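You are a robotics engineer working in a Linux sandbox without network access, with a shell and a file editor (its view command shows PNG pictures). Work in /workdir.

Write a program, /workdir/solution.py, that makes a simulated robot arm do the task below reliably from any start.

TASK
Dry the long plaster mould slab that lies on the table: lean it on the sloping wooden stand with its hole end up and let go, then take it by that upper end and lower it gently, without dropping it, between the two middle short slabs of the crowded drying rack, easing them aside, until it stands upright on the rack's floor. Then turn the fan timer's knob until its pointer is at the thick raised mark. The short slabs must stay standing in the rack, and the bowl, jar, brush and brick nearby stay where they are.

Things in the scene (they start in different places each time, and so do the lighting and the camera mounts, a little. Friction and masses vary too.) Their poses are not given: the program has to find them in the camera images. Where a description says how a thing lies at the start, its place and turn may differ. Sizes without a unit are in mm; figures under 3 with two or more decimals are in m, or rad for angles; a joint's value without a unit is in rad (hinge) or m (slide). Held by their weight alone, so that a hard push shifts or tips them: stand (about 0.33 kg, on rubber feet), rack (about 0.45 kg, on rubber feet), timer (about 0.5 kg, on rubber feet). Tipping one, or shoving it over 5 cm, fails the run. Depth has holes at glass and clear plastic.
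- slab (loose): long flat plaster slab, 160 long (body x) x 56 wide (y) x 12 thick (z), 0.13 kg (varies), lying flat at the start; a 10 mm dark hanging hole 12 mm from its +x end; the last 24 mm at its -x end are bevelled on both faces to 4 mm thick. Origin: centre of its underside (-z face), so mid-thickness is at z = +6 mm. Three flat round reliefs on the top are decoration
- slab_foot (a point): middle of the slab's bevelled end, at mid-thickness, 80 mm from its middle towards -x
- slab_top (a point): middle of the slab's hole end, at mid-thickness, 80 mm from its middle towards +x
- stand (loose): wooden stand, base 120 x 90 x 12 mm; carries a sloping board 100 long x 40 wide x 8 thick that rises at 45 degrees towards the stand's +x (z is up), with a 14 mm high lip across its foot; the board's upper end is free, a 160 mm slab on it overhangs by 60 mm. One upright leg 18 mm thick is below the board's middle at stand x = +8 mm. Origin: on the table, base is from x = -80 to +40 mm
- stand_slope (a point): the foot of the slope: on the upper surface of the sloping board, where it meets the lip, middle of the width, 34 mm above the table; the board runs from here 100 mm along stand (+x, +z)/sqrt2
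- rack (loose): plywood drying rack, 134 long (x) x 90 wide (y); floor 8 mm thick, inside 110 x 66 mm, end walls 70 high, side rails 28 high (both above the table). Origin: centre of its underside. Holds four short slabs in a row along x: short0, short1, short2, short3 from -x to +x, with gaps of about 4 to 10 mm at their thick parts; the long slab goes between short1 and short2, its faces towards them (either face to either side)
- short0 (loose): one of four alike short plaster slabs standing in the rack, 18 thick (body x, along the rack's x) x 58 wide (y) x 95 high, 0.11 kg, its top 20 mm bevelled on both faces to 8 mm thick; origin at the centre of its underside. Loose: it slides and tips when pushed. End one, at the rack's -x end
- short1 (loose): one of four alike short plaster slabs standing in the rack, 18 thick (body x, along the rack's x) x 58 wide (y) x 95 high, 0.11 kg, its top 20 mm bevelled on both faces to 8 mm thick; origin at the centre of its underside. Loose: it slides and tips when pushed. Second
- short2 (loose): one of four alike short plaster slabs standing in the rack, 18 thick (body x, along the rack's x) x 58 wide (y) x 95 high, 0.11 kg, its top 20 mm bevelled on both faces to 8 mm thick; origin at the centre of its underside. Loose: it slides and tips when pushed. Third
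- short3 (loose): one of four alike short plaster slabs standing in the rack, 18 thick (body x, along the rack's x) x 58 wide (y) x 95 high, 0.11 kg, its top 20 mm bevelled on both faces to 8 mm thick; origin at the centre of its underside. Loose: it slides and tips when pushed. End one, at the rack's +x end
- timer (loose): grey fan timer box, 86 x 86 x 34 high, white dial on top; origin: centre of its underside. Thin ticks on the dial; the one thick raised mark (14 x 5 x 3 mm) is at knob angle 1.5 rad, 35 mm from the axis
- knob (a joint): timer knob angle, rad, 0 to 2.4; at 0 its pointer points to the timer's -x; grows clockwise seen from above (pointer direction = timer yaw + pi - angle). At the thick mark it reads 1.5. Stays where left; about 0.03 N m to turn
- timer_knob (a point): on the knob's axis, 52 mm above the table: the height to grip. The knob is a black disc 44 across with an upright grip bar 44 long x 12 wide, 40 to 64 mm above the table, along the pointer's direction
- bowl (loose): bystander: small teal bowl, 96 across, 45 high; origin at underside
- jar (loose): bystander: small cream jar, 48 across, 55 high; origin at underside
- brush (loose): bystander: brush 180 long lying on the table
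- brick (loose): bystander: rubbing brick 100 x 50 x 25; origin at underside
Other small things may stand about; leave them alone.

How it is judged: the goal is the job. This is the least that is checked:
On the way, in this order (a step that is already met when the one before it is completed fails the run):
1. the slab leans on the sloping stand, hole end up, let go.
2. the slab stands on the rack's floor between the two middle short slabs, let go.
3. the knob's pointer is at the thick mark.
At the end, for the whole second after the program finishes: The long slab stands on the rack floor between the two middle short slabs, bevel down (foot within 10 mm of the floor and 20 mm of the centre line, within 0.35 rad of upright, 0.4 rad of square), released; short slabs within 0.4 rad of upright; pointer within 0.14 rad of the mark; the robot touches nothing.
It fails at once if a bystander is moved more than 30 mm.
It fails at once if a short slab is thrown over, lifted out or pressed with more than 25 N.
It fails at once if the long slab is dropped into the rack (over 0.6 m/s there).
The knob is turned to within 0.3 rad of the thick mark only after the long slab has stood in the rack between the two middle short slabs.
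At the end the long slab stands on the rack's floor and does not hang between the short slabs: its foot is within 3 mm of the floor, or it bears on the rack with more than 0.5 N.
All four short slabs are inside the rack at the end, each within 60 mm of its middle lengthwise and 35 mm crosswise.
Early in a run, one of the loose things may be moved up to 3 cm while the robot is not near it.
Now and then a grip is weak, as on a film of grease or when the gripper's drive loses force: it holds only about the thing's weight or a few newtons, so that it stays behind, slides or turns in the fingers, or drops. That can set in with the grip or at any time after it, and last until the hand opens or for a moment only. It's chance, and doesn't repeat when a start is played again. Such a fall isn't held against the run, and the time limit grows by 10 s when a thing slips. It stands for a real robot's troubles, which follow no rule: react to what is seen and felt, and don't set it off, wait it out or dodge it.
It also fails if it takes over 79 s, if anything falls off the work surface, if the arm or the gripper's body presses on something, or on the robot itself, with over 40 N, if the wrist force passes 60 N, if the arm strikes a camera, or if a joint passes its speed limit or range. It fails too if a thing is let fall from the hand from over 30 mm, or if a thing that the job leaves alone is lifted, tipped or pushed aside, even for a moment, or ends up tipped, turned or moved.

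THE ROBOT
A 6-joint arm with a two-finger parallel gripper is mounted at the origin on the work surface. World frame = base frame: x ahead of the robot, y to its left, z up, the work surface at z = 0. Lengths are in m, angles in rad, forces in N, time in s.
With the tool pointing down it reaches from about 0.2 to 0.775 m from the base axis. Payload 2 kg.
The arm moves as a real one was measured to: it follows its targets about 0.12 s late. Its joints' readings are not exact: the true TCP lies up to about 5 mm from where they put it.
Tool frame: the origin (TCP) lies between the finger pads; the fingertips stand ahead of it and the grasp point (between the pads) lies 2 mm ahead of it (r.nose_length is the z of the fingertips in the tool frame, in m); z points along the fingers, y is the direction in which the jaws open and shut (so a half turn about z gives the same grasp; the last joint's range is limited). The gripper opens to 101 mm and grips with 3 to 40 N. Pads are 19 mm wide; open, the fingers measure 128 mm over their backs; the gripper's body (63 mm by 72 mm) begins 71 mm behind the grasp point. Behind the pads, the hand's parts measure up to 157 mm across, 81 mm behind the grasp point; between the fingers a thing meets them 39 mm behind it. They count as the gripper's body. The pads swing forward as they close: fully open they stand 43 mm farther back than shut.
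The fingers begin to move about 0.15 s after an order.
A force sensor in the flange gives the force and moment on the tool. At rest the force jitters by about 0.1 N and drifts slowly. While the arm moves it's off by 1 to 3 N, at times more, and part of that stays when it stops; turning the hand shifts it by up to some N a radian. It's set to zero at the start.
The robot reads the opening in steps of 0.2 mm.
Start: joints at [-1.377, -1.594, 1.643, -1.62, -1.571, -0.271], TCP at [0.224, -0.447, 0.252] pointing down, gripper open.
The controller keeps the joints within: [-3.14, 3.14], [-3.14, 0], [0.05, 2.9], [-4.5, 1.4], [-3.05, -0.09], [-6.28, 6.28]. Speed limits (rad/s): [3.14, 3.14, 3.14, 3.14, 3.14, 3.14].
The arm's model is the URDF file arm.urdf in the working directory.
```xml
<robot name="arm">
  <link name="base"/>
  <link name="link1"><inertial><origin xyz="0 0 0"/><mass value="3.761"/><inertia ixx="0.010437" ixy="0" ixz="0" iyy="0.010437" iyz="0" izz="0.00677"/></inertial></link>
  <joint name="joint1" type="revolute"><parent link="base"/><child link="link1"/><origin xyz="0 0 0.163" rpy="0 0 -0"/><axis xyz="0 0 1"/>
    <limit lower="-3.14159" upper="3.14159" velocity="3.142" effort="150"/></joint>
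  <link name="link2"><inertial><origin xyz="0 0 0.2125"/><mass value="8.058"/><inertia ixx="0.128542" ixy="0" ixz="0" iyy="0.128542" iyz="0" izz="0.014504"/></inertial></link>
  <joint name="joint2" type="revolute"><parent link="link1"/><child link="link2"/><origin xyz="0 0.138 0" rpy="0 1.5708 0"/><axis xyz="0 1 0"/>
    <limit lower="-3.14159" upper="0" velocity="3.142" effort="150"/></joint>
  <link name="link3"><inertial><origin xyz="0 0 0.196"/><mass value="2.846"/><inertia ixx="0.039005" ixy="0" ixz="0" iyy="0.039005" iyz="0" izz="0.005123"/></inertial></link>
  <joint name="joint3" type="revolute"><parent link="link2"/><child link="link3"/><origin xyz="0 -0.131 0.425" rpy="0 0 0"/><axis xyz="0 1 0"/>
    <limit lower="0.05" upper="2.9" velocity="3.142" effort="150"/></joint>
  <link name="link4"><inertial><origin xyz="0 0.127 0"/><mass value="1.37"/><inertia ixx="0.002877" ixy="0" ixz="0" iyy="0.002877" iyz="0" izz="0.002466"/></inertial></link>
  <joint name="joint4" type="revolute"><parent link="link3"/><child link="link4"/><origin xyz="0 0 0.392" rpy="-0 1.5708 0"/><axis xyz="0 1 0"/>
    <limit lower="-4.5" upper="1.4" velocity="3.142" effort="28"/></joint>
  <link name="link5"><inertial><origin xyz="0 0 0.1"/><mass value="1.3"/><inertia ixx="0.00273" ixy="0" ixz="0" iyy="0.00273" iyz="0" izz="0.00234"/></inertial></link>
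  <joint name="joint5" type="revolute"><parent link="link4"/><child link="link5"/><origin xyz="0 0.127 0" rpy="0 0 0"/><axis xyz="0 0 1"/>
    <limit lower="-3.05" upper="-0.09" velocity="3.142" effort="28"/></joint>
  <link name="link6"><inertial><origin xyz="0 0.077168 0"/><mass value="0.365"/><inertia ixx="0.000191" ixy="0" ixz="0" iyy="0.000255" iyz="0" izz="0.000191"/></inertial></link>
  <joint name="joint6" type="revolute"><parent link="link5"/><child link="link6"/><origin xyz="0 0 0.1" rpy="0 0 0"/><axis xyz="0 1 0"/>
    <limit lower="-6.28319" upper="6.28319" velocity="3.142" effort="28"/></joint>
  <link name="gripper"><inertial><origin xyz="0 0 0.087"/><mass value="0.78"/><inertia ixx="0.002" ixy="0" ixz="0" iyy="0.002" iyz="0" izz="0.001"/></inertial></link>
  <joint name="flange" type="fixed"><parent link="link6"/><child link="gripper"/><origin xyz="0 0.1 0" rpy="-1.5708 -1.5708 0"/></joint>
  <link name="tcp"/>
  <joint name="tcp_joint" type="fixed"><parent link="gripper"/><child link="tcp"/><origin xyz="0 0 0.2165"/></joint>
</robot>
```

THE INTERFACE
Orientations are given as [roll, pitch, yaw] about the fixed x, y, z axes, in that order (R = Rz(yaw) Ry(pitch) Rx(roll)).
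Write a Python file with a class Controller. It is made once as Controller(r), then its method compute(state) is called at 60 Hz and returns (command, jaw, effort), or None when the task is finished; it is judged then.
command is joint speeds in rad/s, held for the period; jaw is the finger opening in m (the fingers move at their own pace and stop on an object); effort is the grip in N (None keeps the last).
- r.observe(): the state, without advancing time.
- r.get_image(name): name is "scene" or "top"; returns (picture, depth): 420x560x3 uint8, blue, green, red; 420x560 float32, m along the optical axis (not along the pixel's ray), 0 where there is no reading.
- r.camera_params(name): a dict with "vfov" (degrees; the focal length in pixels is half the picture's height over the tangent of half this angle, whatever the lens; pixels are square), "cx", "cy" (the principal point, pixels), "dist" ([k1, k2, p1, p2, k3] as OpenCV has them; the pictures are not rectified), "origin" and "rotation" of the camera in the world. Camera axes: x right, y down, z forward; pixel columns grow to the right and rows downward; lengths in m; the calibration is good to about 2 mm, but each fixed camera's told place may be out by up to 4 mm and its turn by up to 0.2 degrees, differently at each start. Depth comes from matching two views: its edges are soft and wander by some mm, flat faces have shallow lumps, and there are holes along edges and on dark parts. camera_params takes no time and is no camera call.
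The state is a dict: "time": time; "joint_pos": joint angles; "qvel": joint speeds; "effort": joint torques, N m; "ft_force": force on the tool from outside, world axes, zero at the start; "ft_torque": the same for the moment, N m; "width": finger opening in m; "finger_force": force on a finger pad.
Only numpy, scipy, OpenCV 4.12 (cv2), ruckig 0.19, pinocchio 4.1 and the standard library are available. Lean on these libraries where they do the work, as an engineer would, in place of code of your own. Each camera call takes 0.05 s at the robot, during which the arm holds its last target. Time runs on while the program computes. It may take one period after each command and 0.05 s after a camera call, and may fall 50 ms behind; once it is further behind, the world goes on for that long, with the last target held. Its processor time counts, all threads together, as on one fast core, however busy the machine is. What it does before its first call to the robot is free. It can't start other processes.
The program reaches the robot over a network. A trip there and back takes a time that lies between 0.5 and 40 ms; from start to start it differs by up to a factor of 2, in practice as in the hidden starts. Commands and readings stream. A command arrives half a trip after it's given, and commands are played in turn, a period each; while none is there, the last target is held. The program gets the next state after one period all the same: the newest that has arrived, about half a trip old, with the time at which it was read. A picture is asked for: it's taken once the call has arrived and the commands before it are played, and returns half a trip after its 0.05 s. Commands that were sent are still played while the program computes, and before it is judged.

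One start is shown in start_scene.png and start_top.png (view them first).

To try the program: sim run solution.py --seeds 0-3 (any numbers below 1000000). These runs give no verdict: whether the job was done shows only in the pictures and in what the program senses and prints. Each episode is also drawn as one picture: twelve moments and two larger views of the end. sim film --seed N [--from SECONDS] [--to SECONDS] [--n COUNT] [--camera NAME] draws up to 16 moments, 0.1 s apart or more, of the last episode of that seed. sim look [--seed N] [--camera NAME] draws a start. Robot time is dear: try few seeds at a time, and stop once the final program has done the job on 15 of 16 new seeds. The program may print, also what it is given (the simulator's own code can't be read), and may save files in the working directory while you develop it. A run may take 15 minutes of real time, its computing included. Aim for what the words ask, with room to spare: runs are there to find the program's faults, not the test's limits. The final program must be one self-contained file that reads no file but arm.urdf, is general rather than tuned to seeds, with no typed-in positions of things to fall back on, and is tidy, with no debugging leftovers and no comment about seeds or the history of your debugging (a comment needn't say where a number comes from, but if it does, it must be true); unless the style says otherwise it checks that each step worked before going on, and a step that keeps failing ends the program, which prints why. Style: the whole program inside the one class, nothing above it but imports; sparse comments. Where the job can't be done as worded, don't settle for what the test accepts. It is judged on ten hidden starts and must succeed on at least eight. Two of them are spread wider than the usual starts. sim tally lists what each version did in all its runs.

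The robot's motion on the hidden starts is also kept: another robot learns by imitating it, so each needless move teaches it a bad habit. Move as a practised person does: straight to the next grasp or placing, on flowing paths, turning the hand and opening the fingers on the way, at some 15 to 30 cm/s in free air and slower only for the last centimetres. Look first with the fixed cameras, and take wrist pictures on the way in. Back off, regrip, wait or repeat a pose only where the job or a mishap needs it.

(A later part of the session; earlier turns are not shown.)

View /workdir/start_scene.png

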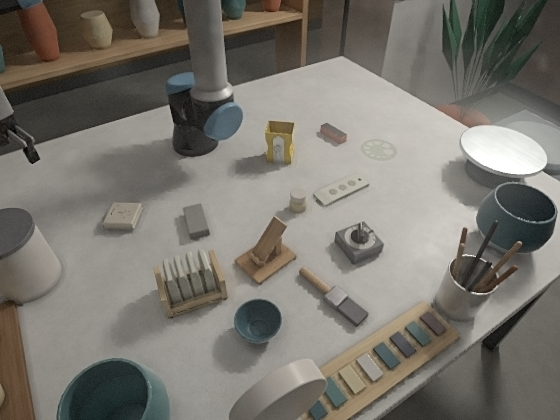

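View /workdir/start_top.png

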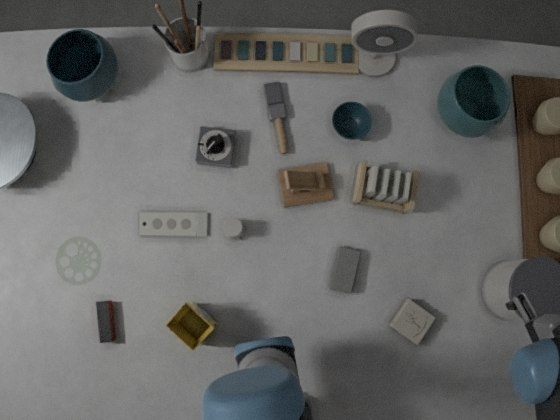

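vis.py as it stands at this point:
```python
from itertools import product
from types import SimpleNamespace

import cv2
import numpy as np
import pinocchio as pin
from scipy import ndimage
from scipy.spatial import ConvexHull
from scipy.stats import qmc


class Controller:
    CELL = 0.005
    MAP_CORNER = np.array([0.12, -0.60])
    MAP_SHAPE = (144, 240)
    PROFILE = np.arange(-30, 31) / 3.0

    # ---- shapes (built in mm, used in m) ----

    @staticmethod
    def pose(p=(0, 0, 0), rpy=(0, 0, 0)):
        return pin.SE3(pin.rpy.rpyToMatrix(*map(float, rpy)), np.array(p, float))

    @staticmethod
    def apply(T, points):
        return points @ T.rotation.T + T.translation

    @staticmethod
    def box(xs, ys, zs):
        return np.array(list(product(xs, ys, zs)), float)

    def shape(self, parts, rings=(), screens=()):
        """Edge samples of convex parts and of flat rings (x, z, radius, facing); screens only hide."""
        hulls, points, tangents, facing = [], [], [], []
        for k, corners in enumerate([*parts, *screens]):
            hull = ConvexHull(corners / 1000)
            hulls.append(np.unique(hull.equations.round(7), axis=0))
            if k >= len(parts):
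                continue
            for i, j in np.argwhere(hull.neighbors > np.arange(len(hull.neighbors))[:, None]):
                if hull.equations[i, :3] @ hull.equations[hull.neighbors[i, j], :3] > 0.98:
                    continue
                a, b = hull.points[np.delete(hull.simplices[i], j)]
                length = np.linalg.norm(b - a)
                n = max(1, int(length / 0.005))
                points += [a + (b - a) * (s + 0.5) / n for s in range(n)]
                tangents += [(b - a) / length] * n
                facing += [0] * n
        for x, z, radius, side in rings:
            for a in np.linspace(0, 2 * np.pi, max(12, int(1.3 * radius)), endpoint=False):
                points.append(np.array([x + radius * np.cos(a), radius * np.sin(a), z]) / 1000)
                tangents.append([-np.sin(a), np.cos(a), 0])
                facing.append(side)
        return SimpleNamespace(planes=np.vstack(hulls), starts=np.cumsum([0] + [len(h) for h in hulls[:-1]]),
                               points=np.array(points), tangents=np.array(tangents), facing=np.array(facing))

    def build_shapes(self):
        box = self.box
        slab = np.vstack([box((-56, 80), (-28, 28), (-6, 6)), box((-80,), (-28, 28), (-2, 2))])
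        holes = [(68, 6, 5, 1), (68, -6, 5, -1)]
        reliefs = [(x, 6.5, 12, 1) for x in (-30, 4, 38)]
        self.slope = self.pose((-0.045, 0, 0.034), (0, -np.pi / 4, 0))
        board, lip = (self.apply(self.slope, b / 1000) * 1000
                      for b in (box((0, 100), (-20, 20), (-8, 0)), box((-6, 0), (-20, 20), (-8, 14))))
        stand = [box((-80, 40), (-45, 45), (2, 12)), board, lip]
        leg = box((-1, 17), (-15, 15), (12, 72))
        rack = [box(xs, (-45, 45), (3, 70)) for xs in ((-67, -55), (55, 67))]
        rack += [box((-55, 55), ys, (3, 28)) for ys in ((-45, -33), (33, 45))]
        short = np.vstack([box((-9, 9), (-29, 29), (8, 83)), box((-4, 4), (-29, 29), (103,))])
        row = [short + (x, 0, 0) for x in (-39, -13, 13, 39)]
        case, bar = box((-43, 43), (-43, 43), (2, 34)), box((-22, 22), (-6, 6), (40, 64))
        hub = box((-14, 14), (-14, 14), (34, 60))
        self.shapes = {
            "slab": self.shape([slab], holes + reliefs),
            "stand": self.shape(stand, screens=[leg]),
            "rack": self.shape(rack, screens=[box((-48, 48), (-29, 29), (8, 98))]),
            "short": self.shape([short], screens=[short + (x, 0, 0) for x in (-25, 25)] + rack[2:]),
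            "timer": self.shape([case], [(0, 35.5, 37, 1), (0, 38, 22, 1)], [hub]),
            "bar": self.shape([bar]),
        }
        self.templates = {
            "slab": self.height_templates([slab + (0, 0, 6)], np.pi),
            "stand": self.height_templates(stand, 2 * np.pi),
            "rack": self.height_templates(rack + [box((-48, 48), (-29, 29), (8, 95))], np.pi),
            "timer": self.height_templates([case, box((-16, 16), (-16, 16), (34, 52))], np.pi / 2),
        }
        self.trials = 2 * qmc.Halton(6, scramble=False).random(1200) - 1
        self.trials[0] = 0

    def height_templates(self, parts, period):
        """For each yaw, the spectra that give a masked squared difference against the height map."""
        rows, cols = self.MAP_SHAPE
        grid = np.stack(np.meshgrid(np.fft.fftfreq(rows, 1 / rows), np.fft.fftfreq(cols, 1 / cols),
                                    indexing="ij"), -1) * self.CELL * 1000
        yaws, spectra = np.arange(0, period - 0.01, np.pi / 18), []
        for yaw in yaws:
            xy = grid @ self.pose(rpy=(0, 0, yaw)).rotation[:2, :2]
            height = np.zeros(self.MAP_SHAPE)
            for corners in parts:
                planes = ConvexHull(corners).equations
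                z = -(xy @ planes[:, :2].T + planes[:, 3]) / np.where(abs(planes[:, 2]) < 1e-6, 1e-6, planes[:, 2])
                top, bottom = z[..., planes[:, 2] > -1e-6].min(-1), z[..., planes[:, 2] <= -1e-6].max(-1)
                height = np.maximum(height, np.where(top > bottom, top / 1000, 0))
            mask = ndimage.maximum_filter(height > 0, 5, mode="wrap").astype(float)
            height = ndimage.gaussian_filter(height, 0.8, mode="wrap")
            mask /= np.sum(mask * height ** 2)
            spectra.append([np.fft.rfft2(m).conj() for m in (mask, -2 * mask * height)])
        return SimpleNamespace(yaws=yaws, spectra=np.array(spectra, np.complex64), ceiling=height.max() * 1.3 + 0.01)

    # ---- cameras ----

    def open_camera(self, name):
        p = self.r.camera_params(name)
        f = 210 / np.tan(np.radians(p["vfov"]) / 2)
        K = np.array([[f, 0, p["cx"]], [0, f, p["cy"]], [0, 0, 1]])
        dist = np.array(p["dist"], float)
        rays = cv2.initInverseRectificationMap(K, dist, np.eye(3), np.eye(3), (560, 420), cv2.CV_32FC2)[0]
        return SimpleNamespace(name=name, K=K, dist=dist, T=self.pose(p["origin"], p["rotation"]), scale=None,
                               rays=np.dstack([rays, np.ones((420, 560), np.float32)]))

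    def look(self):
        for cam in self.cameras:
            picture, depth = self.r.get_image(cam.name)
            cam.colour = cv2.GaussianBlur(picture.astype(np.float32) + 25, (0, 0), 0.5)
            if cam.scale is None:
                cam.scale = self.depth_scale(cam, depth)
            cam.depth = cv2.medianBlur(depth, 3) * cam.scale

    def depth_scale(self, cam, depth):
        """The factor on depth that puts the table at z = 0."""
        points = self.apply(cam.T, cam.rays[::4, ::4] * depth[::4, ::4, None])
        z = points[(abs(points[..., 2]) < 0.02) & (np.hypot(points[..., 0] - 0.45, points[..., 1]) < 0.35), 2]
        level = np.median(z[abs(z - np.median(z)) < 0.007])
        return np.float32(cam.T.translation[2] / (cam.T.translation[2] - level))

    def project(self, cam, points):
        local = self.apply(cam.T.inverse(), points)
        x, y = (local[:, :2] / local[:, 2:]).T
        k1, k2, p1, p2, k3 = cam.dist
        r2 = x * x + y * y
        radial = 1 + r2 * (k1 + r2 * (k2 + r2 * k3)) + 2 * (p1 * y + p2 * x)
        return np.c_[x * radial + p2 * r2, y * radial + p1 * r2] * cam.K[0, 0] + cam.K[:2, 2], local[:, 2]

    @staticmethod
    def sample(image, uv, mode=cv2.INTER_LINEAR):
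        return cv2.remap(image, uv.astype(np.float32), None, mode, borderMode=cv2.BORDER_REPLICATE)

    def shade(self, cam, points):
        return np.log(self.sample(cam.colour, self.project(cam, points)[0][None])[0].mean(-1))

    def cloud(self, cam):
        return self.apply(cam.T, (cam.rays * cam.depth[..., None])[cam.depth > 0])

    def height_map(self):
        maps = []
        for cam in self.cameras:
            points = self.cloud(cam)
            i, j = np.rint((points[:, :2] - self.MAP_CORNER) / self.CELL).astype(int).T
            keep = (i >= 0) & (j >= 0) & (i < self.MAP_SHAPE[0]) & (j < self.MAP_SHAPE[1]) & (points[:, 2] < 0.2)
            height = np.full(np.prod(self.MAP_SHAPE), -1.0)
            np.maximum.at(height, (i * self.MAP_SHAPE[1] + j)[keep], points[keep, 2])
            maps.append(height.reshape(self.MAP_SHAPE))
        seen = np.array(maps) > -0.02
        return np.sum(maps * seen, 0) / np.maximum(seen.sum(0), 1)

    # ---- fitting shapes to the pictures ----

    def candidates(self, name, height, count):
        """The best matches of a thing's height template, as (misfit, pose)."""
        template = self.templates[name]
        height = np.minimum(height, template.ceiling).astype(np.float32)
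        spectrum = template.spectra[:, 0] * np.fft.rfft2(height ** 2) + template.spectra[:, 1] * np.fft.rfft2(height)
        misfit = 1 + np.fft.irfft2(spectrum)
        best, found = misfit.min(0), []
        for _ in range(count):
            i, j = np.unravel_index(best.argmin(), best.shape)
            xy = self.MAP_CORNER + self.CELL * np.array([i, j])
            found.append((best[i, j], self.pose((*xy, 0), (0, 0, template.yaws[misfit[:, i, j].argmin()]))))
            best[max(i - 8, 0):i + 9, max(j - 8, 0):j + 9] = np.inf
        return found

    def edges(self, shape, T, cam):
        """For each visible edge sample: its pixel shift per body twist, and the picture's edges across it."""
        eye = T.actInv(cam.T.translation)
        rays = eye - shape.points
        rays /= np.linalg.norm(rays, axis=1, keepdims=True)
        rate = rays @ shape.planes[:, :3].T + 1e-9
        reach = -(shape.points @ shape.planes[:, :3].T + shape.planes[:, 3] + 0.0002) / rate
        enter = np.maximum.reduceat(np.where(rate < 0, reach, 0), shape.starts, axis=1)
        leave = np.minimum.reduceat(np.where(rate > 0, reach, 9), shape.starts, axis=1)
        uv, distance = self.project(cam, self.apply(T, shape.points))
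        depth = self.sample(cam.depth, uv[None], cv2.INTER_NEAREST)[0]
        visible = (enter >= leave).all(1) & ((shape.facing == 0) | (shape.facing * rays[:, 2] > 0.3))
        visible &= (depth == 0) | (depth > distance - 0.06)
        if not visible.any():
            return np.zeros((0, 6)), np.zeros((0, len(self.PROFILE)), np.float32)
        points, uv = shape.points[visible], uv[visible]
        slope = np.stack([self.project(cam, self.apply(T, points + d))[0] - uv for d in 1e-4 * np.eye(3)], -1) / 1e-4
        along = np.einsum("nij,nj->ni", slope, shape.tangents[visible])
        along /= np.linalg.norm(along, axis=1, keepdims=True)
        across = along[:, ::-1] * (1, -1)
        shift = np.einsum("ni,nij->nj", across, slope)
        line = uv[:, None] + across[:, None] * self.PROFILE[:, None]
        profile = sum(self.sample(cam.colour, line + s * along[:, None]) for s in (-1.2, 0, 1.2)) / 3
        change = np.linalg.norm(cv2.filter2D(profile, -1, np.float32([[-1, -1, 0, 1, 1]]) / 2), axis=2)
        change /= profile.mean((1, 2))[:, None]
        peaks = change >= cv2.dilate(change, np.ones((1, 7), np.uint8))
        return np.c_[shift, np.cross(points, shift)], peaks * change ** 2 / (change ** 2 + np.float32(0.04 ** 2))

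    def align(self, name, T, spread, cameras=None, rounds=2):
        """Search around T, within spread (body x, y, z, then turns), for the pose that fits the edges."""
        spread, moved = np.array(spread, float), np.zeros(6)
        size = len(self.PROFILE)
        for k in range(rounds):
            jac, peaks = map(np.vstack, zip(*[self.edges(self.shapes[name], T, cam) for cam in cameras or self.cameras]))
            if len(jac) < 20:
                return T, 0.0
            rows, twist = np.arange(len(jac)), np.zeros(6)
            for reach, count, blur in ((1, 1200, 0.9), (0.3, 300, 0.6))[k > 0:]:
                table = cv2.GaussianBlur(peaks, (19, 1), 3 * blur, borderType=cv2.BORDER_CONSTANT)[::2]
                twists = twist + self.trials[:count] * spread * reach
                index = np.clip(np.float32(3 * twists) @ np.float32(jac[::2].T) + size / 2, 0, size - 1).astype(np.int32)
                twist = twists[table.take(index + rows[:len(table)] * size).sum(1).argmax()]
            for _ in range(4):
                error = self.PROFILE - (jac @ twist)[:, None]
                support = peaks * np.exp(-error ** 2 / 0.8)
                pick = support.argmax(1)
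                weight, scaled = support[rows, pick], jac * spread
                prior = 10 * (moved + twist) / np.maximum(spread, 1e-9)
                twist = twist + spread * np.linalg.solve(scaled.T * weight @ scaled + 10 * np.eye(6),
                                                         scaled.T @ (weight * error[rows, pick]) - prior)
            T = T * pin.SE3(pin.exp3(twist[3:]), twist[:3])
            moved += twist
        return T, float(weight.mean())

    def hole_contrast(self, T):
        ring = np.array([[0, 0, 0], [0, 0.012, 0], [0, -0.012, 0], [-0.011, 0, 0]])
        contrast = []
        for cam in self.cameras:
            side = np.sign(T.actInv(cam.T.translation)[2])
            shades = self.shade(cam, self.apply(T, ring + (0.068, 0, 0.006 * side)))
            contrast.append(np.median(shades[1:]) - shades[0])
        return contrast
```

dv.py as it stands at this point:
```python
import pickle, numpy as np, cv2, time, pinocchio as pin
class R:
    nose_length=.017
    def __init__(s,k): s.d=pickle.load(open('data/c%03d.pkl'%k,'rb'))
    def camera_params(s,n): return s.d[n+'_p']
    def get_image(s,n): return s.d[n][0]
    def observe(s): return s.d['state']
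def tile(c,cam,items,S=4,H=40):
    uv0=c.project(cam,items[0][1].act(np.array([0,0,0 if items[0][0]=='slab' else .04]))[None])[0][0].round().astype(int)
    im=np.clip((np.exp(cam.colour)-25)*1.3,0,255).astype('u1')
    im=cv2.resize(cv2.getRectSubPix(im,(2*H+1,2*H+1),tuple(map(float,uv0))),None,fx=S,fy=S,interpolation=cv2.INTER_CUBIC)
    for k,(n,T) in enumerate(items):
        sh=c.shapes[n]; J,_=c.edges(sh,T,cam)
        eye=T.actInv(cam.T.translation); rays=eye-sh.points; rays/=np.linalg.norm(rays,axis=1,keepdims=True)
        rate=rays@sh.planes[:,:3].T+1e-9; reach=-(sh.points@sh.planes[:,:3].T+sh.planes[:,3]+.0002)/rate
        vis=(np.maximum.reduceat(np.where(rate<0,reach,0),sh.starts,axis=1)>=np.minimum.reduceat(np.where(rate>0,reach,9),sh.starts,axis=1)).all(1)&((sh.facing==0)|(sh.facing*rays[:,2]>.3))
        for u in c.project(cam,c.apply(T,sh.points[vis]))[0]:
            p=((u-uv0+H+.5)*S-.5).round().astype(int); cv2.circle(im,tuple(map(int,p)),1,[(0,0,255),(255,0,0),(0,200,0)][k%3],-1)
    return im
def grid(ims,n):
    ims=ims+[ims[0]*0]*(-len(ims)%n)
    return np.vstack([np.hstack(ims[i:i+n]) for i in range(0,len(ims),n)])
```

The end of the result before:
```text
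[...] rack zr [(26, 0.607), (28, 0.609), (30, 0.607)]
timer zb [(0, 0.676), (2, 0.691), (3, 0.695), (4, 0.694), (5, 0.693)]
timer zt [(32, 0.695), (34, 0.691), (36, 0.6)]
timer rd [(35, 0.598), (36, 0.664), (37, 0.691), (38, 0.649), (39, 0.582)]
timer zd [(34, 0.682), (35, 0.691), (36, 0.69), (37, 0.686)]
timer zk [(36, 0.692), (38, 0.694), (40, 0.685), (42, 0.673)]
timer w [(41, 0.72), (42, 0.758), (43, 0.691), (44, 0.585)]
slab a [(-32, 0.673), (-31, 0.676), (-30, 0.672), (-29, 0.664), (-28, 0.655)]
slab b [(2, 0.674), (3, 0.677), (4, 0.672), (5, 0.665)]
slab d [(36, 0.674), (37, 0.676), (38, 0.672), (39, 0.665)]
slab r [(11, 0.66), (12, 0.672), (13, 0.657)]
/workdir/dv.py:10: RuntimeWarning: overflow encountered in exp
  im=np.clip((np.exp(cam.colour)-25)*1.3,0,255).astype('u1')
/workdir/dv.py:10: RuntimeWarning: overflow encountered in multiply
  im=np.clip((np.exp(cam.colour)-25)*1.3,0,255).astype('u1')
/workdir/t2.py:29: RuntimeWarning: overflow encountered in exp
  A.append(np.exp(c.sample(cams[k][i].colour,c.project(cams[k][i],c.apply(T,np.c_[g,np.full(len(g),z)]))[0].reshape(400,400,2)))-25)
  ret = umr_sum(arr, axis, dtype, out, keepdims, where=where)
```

```bash
cd /workdir; sed -i 's/np.exp(cam.colour)/cam.colour/' dv.py; python - <<'E'
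s=open('vis.py').read()
s=s.replace("box((-43, 43), (-43, 43), (2, 34))","box((-42, 42), (-42, 42), (3, 33.5))").replace("(-30, 4, 38)","(-31, 3, 37)")
s=s.replace("def shape(self, parts, rings=(), screens=()):","def shape(self, parts, rings=(), screens=(), wooden=False):")
s=s.replace("facing=np.array(facing))","facing=np.array(facing),\n                               mix=np.float32(np.eye(3) * 3 - 0.85 if wooden else np.eye(3)), faint=0.06 if wooden else 0.04)")
s=s.replace("screens=[leg])","screens=[leg], wooden=True)").replace("(8, 98))])","(8, 98))], wooden=True)")
s=s.replace("np.float32([[-1, -1, 0, 1, 1]]) / 2), axis=2)","np.float32([[-1, -1, 0, 1, 1]]) / 2) @ shape.mix, axis=2)").replace("np.float32(0.04 ** 2)","shape.faint ** 2")
s+='''
    def reconcile_cameras(self, poses):
        """Nudge both cameras, within their tolerances, until they agree on where the things stand."""
        rows, gaps = [], []
        for name, T in poses.items():
            seen = [self.align(name, T, (0.002, 0.002, 0, 0, 0, 0.02), [cam])[0] if not isinstance(T, list) else T[k]
                    for k, cam in enumerate(self.cameras)]
            blocks = []
            for cam, sign in zip(self.cameras, (-1, 1)):
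                ray = seen[0].translation + (0, 0, 0.02) - cam.T.translation
                onto_table = np.c_[np.eye(2), -ray[:2] / ray[2]]
                blocks.append(sign * onto_table @ np.c_[0.0025 * np.eye(3), -0.002 * pin.skew(ray)])
            rows.append(np.hstack(blocks))
            gaps.append((seen[0].translation - seen[1].translation)[:2])
        A, b = np.vstack(rows), np.concatenate(gaps)
        noise = np.full(len(b), 0.001)
        for _ in range(5):
            fix = A.T @ np.linalg.solve(A @ A.T + np.diag(noise ** 2), b)
            noise = np.hypot(0.0007, b - A @ fix)
        for cam, x in zip(self.cameras, fix.reshape(2, 6)):
            cam.T = pin.SE3(pin.exp3(0.002 * x[3:]) @ cam.T.rotation, cam.T.translation + 0.0025 * x[:3])

    def find_gap(self, rack):
        """Places of the four short slabs along the rack."""
        places = np.arange(-0.046, 0.0461, 0.001)
        score = np.zeros(len(places))
        for chunk in np.array_split(np.arange(len(places)), 5):
            middle = places[chunk].mean()
            jac, peaks = map(np.vstack, zip(*[self.edges(self.shapes["short"], rack * self.pose((middle, 0, 0)), cam)
                                              for cam in self.cameras]))
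            table = cv2.GaussianBlur(peaks, (13, 1), 1.6, borderType=cv2.BORDER_CONSTANT)
            index = np.clip(3 * np.outer(places[chunk] - middle, jac[:, 0]) + len(self.PROFILE) / 2, 0, len(self.PROFILE) - 1)
            score[chunk] = table[np.arange(len(jac)), index.astype(int)].mean(1)
        spacing = places[None] - places[:, None]
        link = np.where((spacing > 0.0175) & (spacing < 0.036), 0, -np.inf)
        total, parents = score, []
        for _ in range(3):
            parents.append((total[:, None] + link).argmax(0))
            total = (total[:, None] + link).max(0) + score
        chain = [total.argmax()]
        for parent in parents[::-1]:
            chain.append(parent[chain[-1]])
        self.sc=score
        return places[chain[::-1]]

    def read_timer(self, timer):
        """The timer's pose, turned so that the thick mark is where it belongs, and the knob's angle."""
        def on_dial(T, angles, radius, z):
            points = self.apply(T, np.c_[-radius * np.cos(angles), radius * np.sin(angles), np.full(len(angles), z)])
            return np.array([self.shade(cam, points) for cam in self.cameras])

        def mark_contrast(T):
            shades = sum(on_dial(T, 1.5 + np.array([-0.22, 0, 0.22]), r, 0.037) for r in (0.030, 0.033))
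            return np.sum(np.minimum(shades[:, 0], shades[:, 2]) - shades[:, 1])

        timer = max((timer * self.pose(rpy=(0, 0, k * np.pi / 2)) for k in range(4)), key=mark_contrast)
        angles = np.arange(-0.1, 2.5, 0.02)
        line = 0
        for radius in (0.005, 0.009, 0.013, 0.017):
            side = np.arctan2(0.004, radius)
            flanks = [on_dial(timer, angles + s, np.hypot(0.004, radius), 0.0645) for s in (-side, side)]
            line = line + (on_dial(timer, angles, radius, 0.0645) - np.maximum(*flanks)).sum(0)
        self.ln=line; self.mc=sorted(mark_contrast(timer * self.pose(rpy=(0, 0, k * np.pi / 2))) for k in range(4))
        return timer, angles[ndimage.gaussian_filter1d(line, 2).argmax()]
'''
open('vis.py','w').write(s)
E
cat > t3.py <<'E'
from dv import *; from vis import Controller as C
c=C(); c.build_shapes(); ims=[]; im2=[]; im3=[];E=[]
N=('slab','stand','rack','timer')
for k in range(24):
    c.r=R(k); c.cameras=[c.open_camera(n) for n in('top','scene')]; c.look(); h=c.height_map(); P={}
    for n in N:
        T=c.candidates(n,h,1)[0][1]
        if n=='slab':
            T=T*c.pose((0,0,.006)); T=max((c.align(n,T*c.pose(rpy=(0,0,a)),(.015,.012,0,0,0,.15),c.cameras[:1]) for a in (0,np.pi)),key=lambda x:c.hole_contrast(x[0])[0])[0]
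        P[n]=[c.align(n,T,(.012,.012,0,0,0,.14),[cam])[0] for cam in c.cameras]
    c.reconcile_cameras(P)
    P={n:c.align(n,P[n][1],(.008,.008,0,0,0,.08))[0] for n in N}
    c.reconcile_cameras(P); s=f'{k:2} '
    for n in N:
        P[n],sc=c.align(n,P[n],(.003,.003,0,0,0,.03))
        o=[c.align(n,P[n],(.002,.002,0,0,0,.02),[cam]) for cam in c.cameras]
        d=(o[0][0].translation-o[1][0].translation)*1e3; dy=np.degrees(pin.log3(o[0][0].rotation@o[1][0].rotation.T)[2])
        s+=f'|{sc:.2f} d {d[0]:4.1f} {d[1]:4.1f} {dy:4.1f}'; E.append([d[0],d[1],dy])
    xs=c.find_gap(P['rack']); T,a=c.read_timer(P['timer'])
    print(s,(xs*1e3).round(),'%.2f'%a,np.round(c.mc[-2:],2), 'ln %.2f'%c.ln.max(),np.round(c.hole_contrast(P['slab']),2))
    ims+=[tile(c,cam,[('rack',P['rack'])]+[('short',P['rack']*c.pose((x,0,0))) for x in xs[1:3]],4,36) for cam in c.cameras]
    im2+=[tile(c,cam,[('timer',T),('bar',T*c.pose(rpy=(0,0,-a)))],4,25) for cam in c.cameras]
print(np.sqrt((np.array(E).reshape(-1,4,3)**2).mean(0)).round(2))
cv2.imwrite('a.png',grid(ims[:36],6)); cv2.imwrite('b.png',grid(im2,8))
E
OMP_NUM_THREADS=1 python t3.py
```

View /workdir/a.png

View /workdir/b.png

```text
 0 |0.81 d -0.1 -0.3 -0.0|0.53 d  0.0  0.3 -0.1|0.49 d  0.1 -0.0  0.2|0.71 d  0.1 -0.0  0.1 [-36. -10.  13.  38.] 0.22 [0.33 2.09] ln 2.57 [0.9  0.49]
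 1 |0.70 d -0.0 -0.0 -0.1|0.57 d -0.3  0.6 -0.3|0.54 d  0.0 -0.2  0.3|0.78 d  0.4 -0.0  0.1 [-37. -11.  12.  37.] 0.62 [0.36 2.95] ln 3.16 [1.17 0.76]
 2 |0.75 d  0.0 -0.1  0.0|0.56 d -0.2 -0.0 -0.2|0.50 d -0.3 -0.2  0.2|0.68 d  0.1 -0.0 -0.1 [-37. -13.  11.  39.] 0.58 [0.27 2.36] ln 2.85 [1.01 0.99]
 3 |0.61 d -0.3  0.0  0.0|0.47 d  0.3 -0.0  0.1|0.50 d -1.2  1.1  0.1|0.38 d -0.3 -0.1  0.2 [-38. -14.  13.  39.] 2.22 [-0.02 -0.01] ln 0.06 [0.79 0.71]
 4 |0.67 d  0.1 -0.0 -0.3|0.51 d -0.2  0.8 -0.1|0.52 d -0.0 -0.1 -0.0|0.77 d -0.0 -0.3  0.0 [-37. -11.  13.  38.] 0.80 [0.3 2.4] ln 3.07 [1.   0.59]
 5 |0.69 d -0.1 -0.1 -0.1|0.56 d  0.0  0.2 -0.3|0.51 d -0.5  0.0 -0.3|0.76 d  0.3 -0.0 -0.1 [-37. -12.  13.  38.] 0.48 [0.16 2.07] ln 3.63 [0.72 0.86]
 6 |0.65 d -0.5 -0.3 -0.1|0.49 d -0.0  0.3 -0.3|0.49 d -0.3 -0.0 -0.1|0.69 d  0.3 -0.0  0.1 [-38. -13.  14.  39.] 0.40 [0.38 1.63] ln 2.57 [ 0.81 -0.14]
 7 |0.69 d -0.1 -0.5 -0.1|0.58 d -0.1  0.2 -0.2|0.49 d  0.1 -0.2 -0.0|0.70 d  0.1  0.3 -0.0 [-38. -11.  12.  37.] 0.12 [0.01 2.39] ln 3.26 [0.84 0.34]
 8 |0.71 d -0.1  0.1  0.1|0.50 d -0.2  0.4 -0.1|0.46 d -0.3 -0.2  0.1|0.69 d -0.0 -0.1 -0.1 [-38. -12.  14.  37.] 0.20 [0.23 1.98] ln 2.78 [0.97 0.46]
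 9 |0.78 d -0.3 -0.1 -0.1|0.51 d  0.0  0.3 -0.2|0.54 d -0.3  0.0  0.2|0.76 d  0.7 -0.1 -0.3 [-39. -13.  13.  39.] 0.46 [0.26 2.25] ln 3.37 [0.85 0.75]
10 |0.63 d -0.0 -0.1 -0.1|0.50 d -0.5  0.3 -0.3|0.50 d -0.1 -0.1 -0.4|0.69 d  0.1 -0.1  0.0 [-37. -13.  12.  38.] 0.74 [0.26 2.17] ln 3.03 [0.73 0.53]
11 |0.68 d  0.2  0.0 -0.1|0.54 d -0.1  0.5 -0.3|0.55 d -0.5 -0.0 -0.2|0.36 d -0.1 -0.4  0.1 [-37. -12.  14.  37.] 1.98 [-0.01 -0.  ] ln -0.00 [0.74 0.74]
12 |0.80 d -0.4  0.1 -0.3|0.53 d  0.2  0.6  0.1|0.56 d  0.1 -0.2 -0.4|0.79 d -0.0 -0.2 -0.0 [-39. -13.  13.  36.] 0.66 [-0.03  2.53] ln 4.04 [0.85 0.56]
13 |0.75 d -0.3 -0.1 -0.1|0.55 d  0.1  0.4 -0.2|0.48 d -0.1 -0.2  0.2|0.79 d  0.2  0.1 -0.3 [-38. -12.  12.  38.] 0.62 [0.29 2.12] ln 3.65 [0.51 0.76]
14 |0.69 d -0.2 -0.3 -0.1|0.56 d  0.3  0.0 -0.1|0.48 d -0.4 -0.0 -0.0|0.77 d  0.4  0.2 -0.0 [-36. -13.  13.  39.] 0.82 [0.26 2.17] ln 2.89 [0.79 0.6 ]
15 |0.75 d -0.2 -0.4 -0.2|0.53 d  0.3  0.7  0.0|0.46 d -0.2 -0.2  0.0|0.79 d  0.0  0.2 -0.1 [-37. -12.  12.  38.] 0.20 [-0.01  2.28] ln 2.46 [0.53 0.68]
16 |0.60 d -0.1 -0.2 -0.1|0.53 d  0.0  0.3 -0.0|0.50 d -0.4 -0.3 -0.1|0.77 d  0.1  0.1 -0.1 [-38. -12.  14.  37.] 0.58 [0.06 2.  ] ln 3.75 [0.64 0.87]
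17 |0.60 d -0.0  0.1 -0.0|0.54 d -0.5  0.4 -0.2|0.50 d -0.0  0.0 -0.1|0.75 d  0.2 -0.5  0.0 [-39. -12.  12.  39.] 0.54 [0.39 1.74] ln 1.84 [0.75 0.28]
18 |0.58 d  1.1 -0.3 -0.0|0.54 d -0.3  0.1 -0.0|0.50 d  0.3 -0.0 -0.0|0.76 d -0.1  0.8 -0.1 [-37. -12.  12.  38.] 0.24 [0.18 2.04] ln 3.51 [0.45 0.62]
19 |0.79 d -0.4 -0.1 -0.2|0.54 d -0.3  0.2 -0.2|0.46 d  0.3 -0.0 -0.1|0.76 d  0.3 -0.2 -0.1 [-38. -12.  13.  36.] 0.80 [0.1  2.08] ln 3.38 [0.93 0.76]
20 |0.60 d  0.8  0.0  0.0|0.53 d -0.5  0.3 -0.1|0.49 d  0.2 -0.5  0.1|0.75 d -0.3  0.2 -0.0 [-39. -11.  13.  38.] 0.34 [0.06 2.35] ln 3.31 [0.74 0.76]
21 |0.59 d -0.2 -0.1 -0.1|0.50 d -0.1  0.2 -0.2|0.41 d -0.0 -0.1 -0.0|0.71 d  0.3 -0.2  0.0 [-37. -12.  13.  38.] 0.18 [-0.17  1.86] ln 2.96 [0.77 0.03]
22 |0.55 d  1.2 -0.5  0.0|0.52 d -0.5  0.5 -0.3|0.53 d  0.0 -0.2 -0.1|0.76 d  0.1  0.1  0.1 [-36. -13.  13.  37.] 0.62 [0.46 1.89] ln 2.61 [0.48 0.61]
23 |0.66 d  0.1 -0.1 -0.0|0.56 d -0.4  0.4 -0.2|0.51 d -0.0 -0.2  0.2|0.78 d  0.2 -0.1 -0.1 [-31. -12.  11.  39.] 0.58 [0.28 2.17] ln 3.18 [0.67 0.35]
[[0.41 0.22 0.12]
 [0.29 0.39 0.19]
 [0.34 0.28 0.17]
 [0.25 0.25 0.12]]
```

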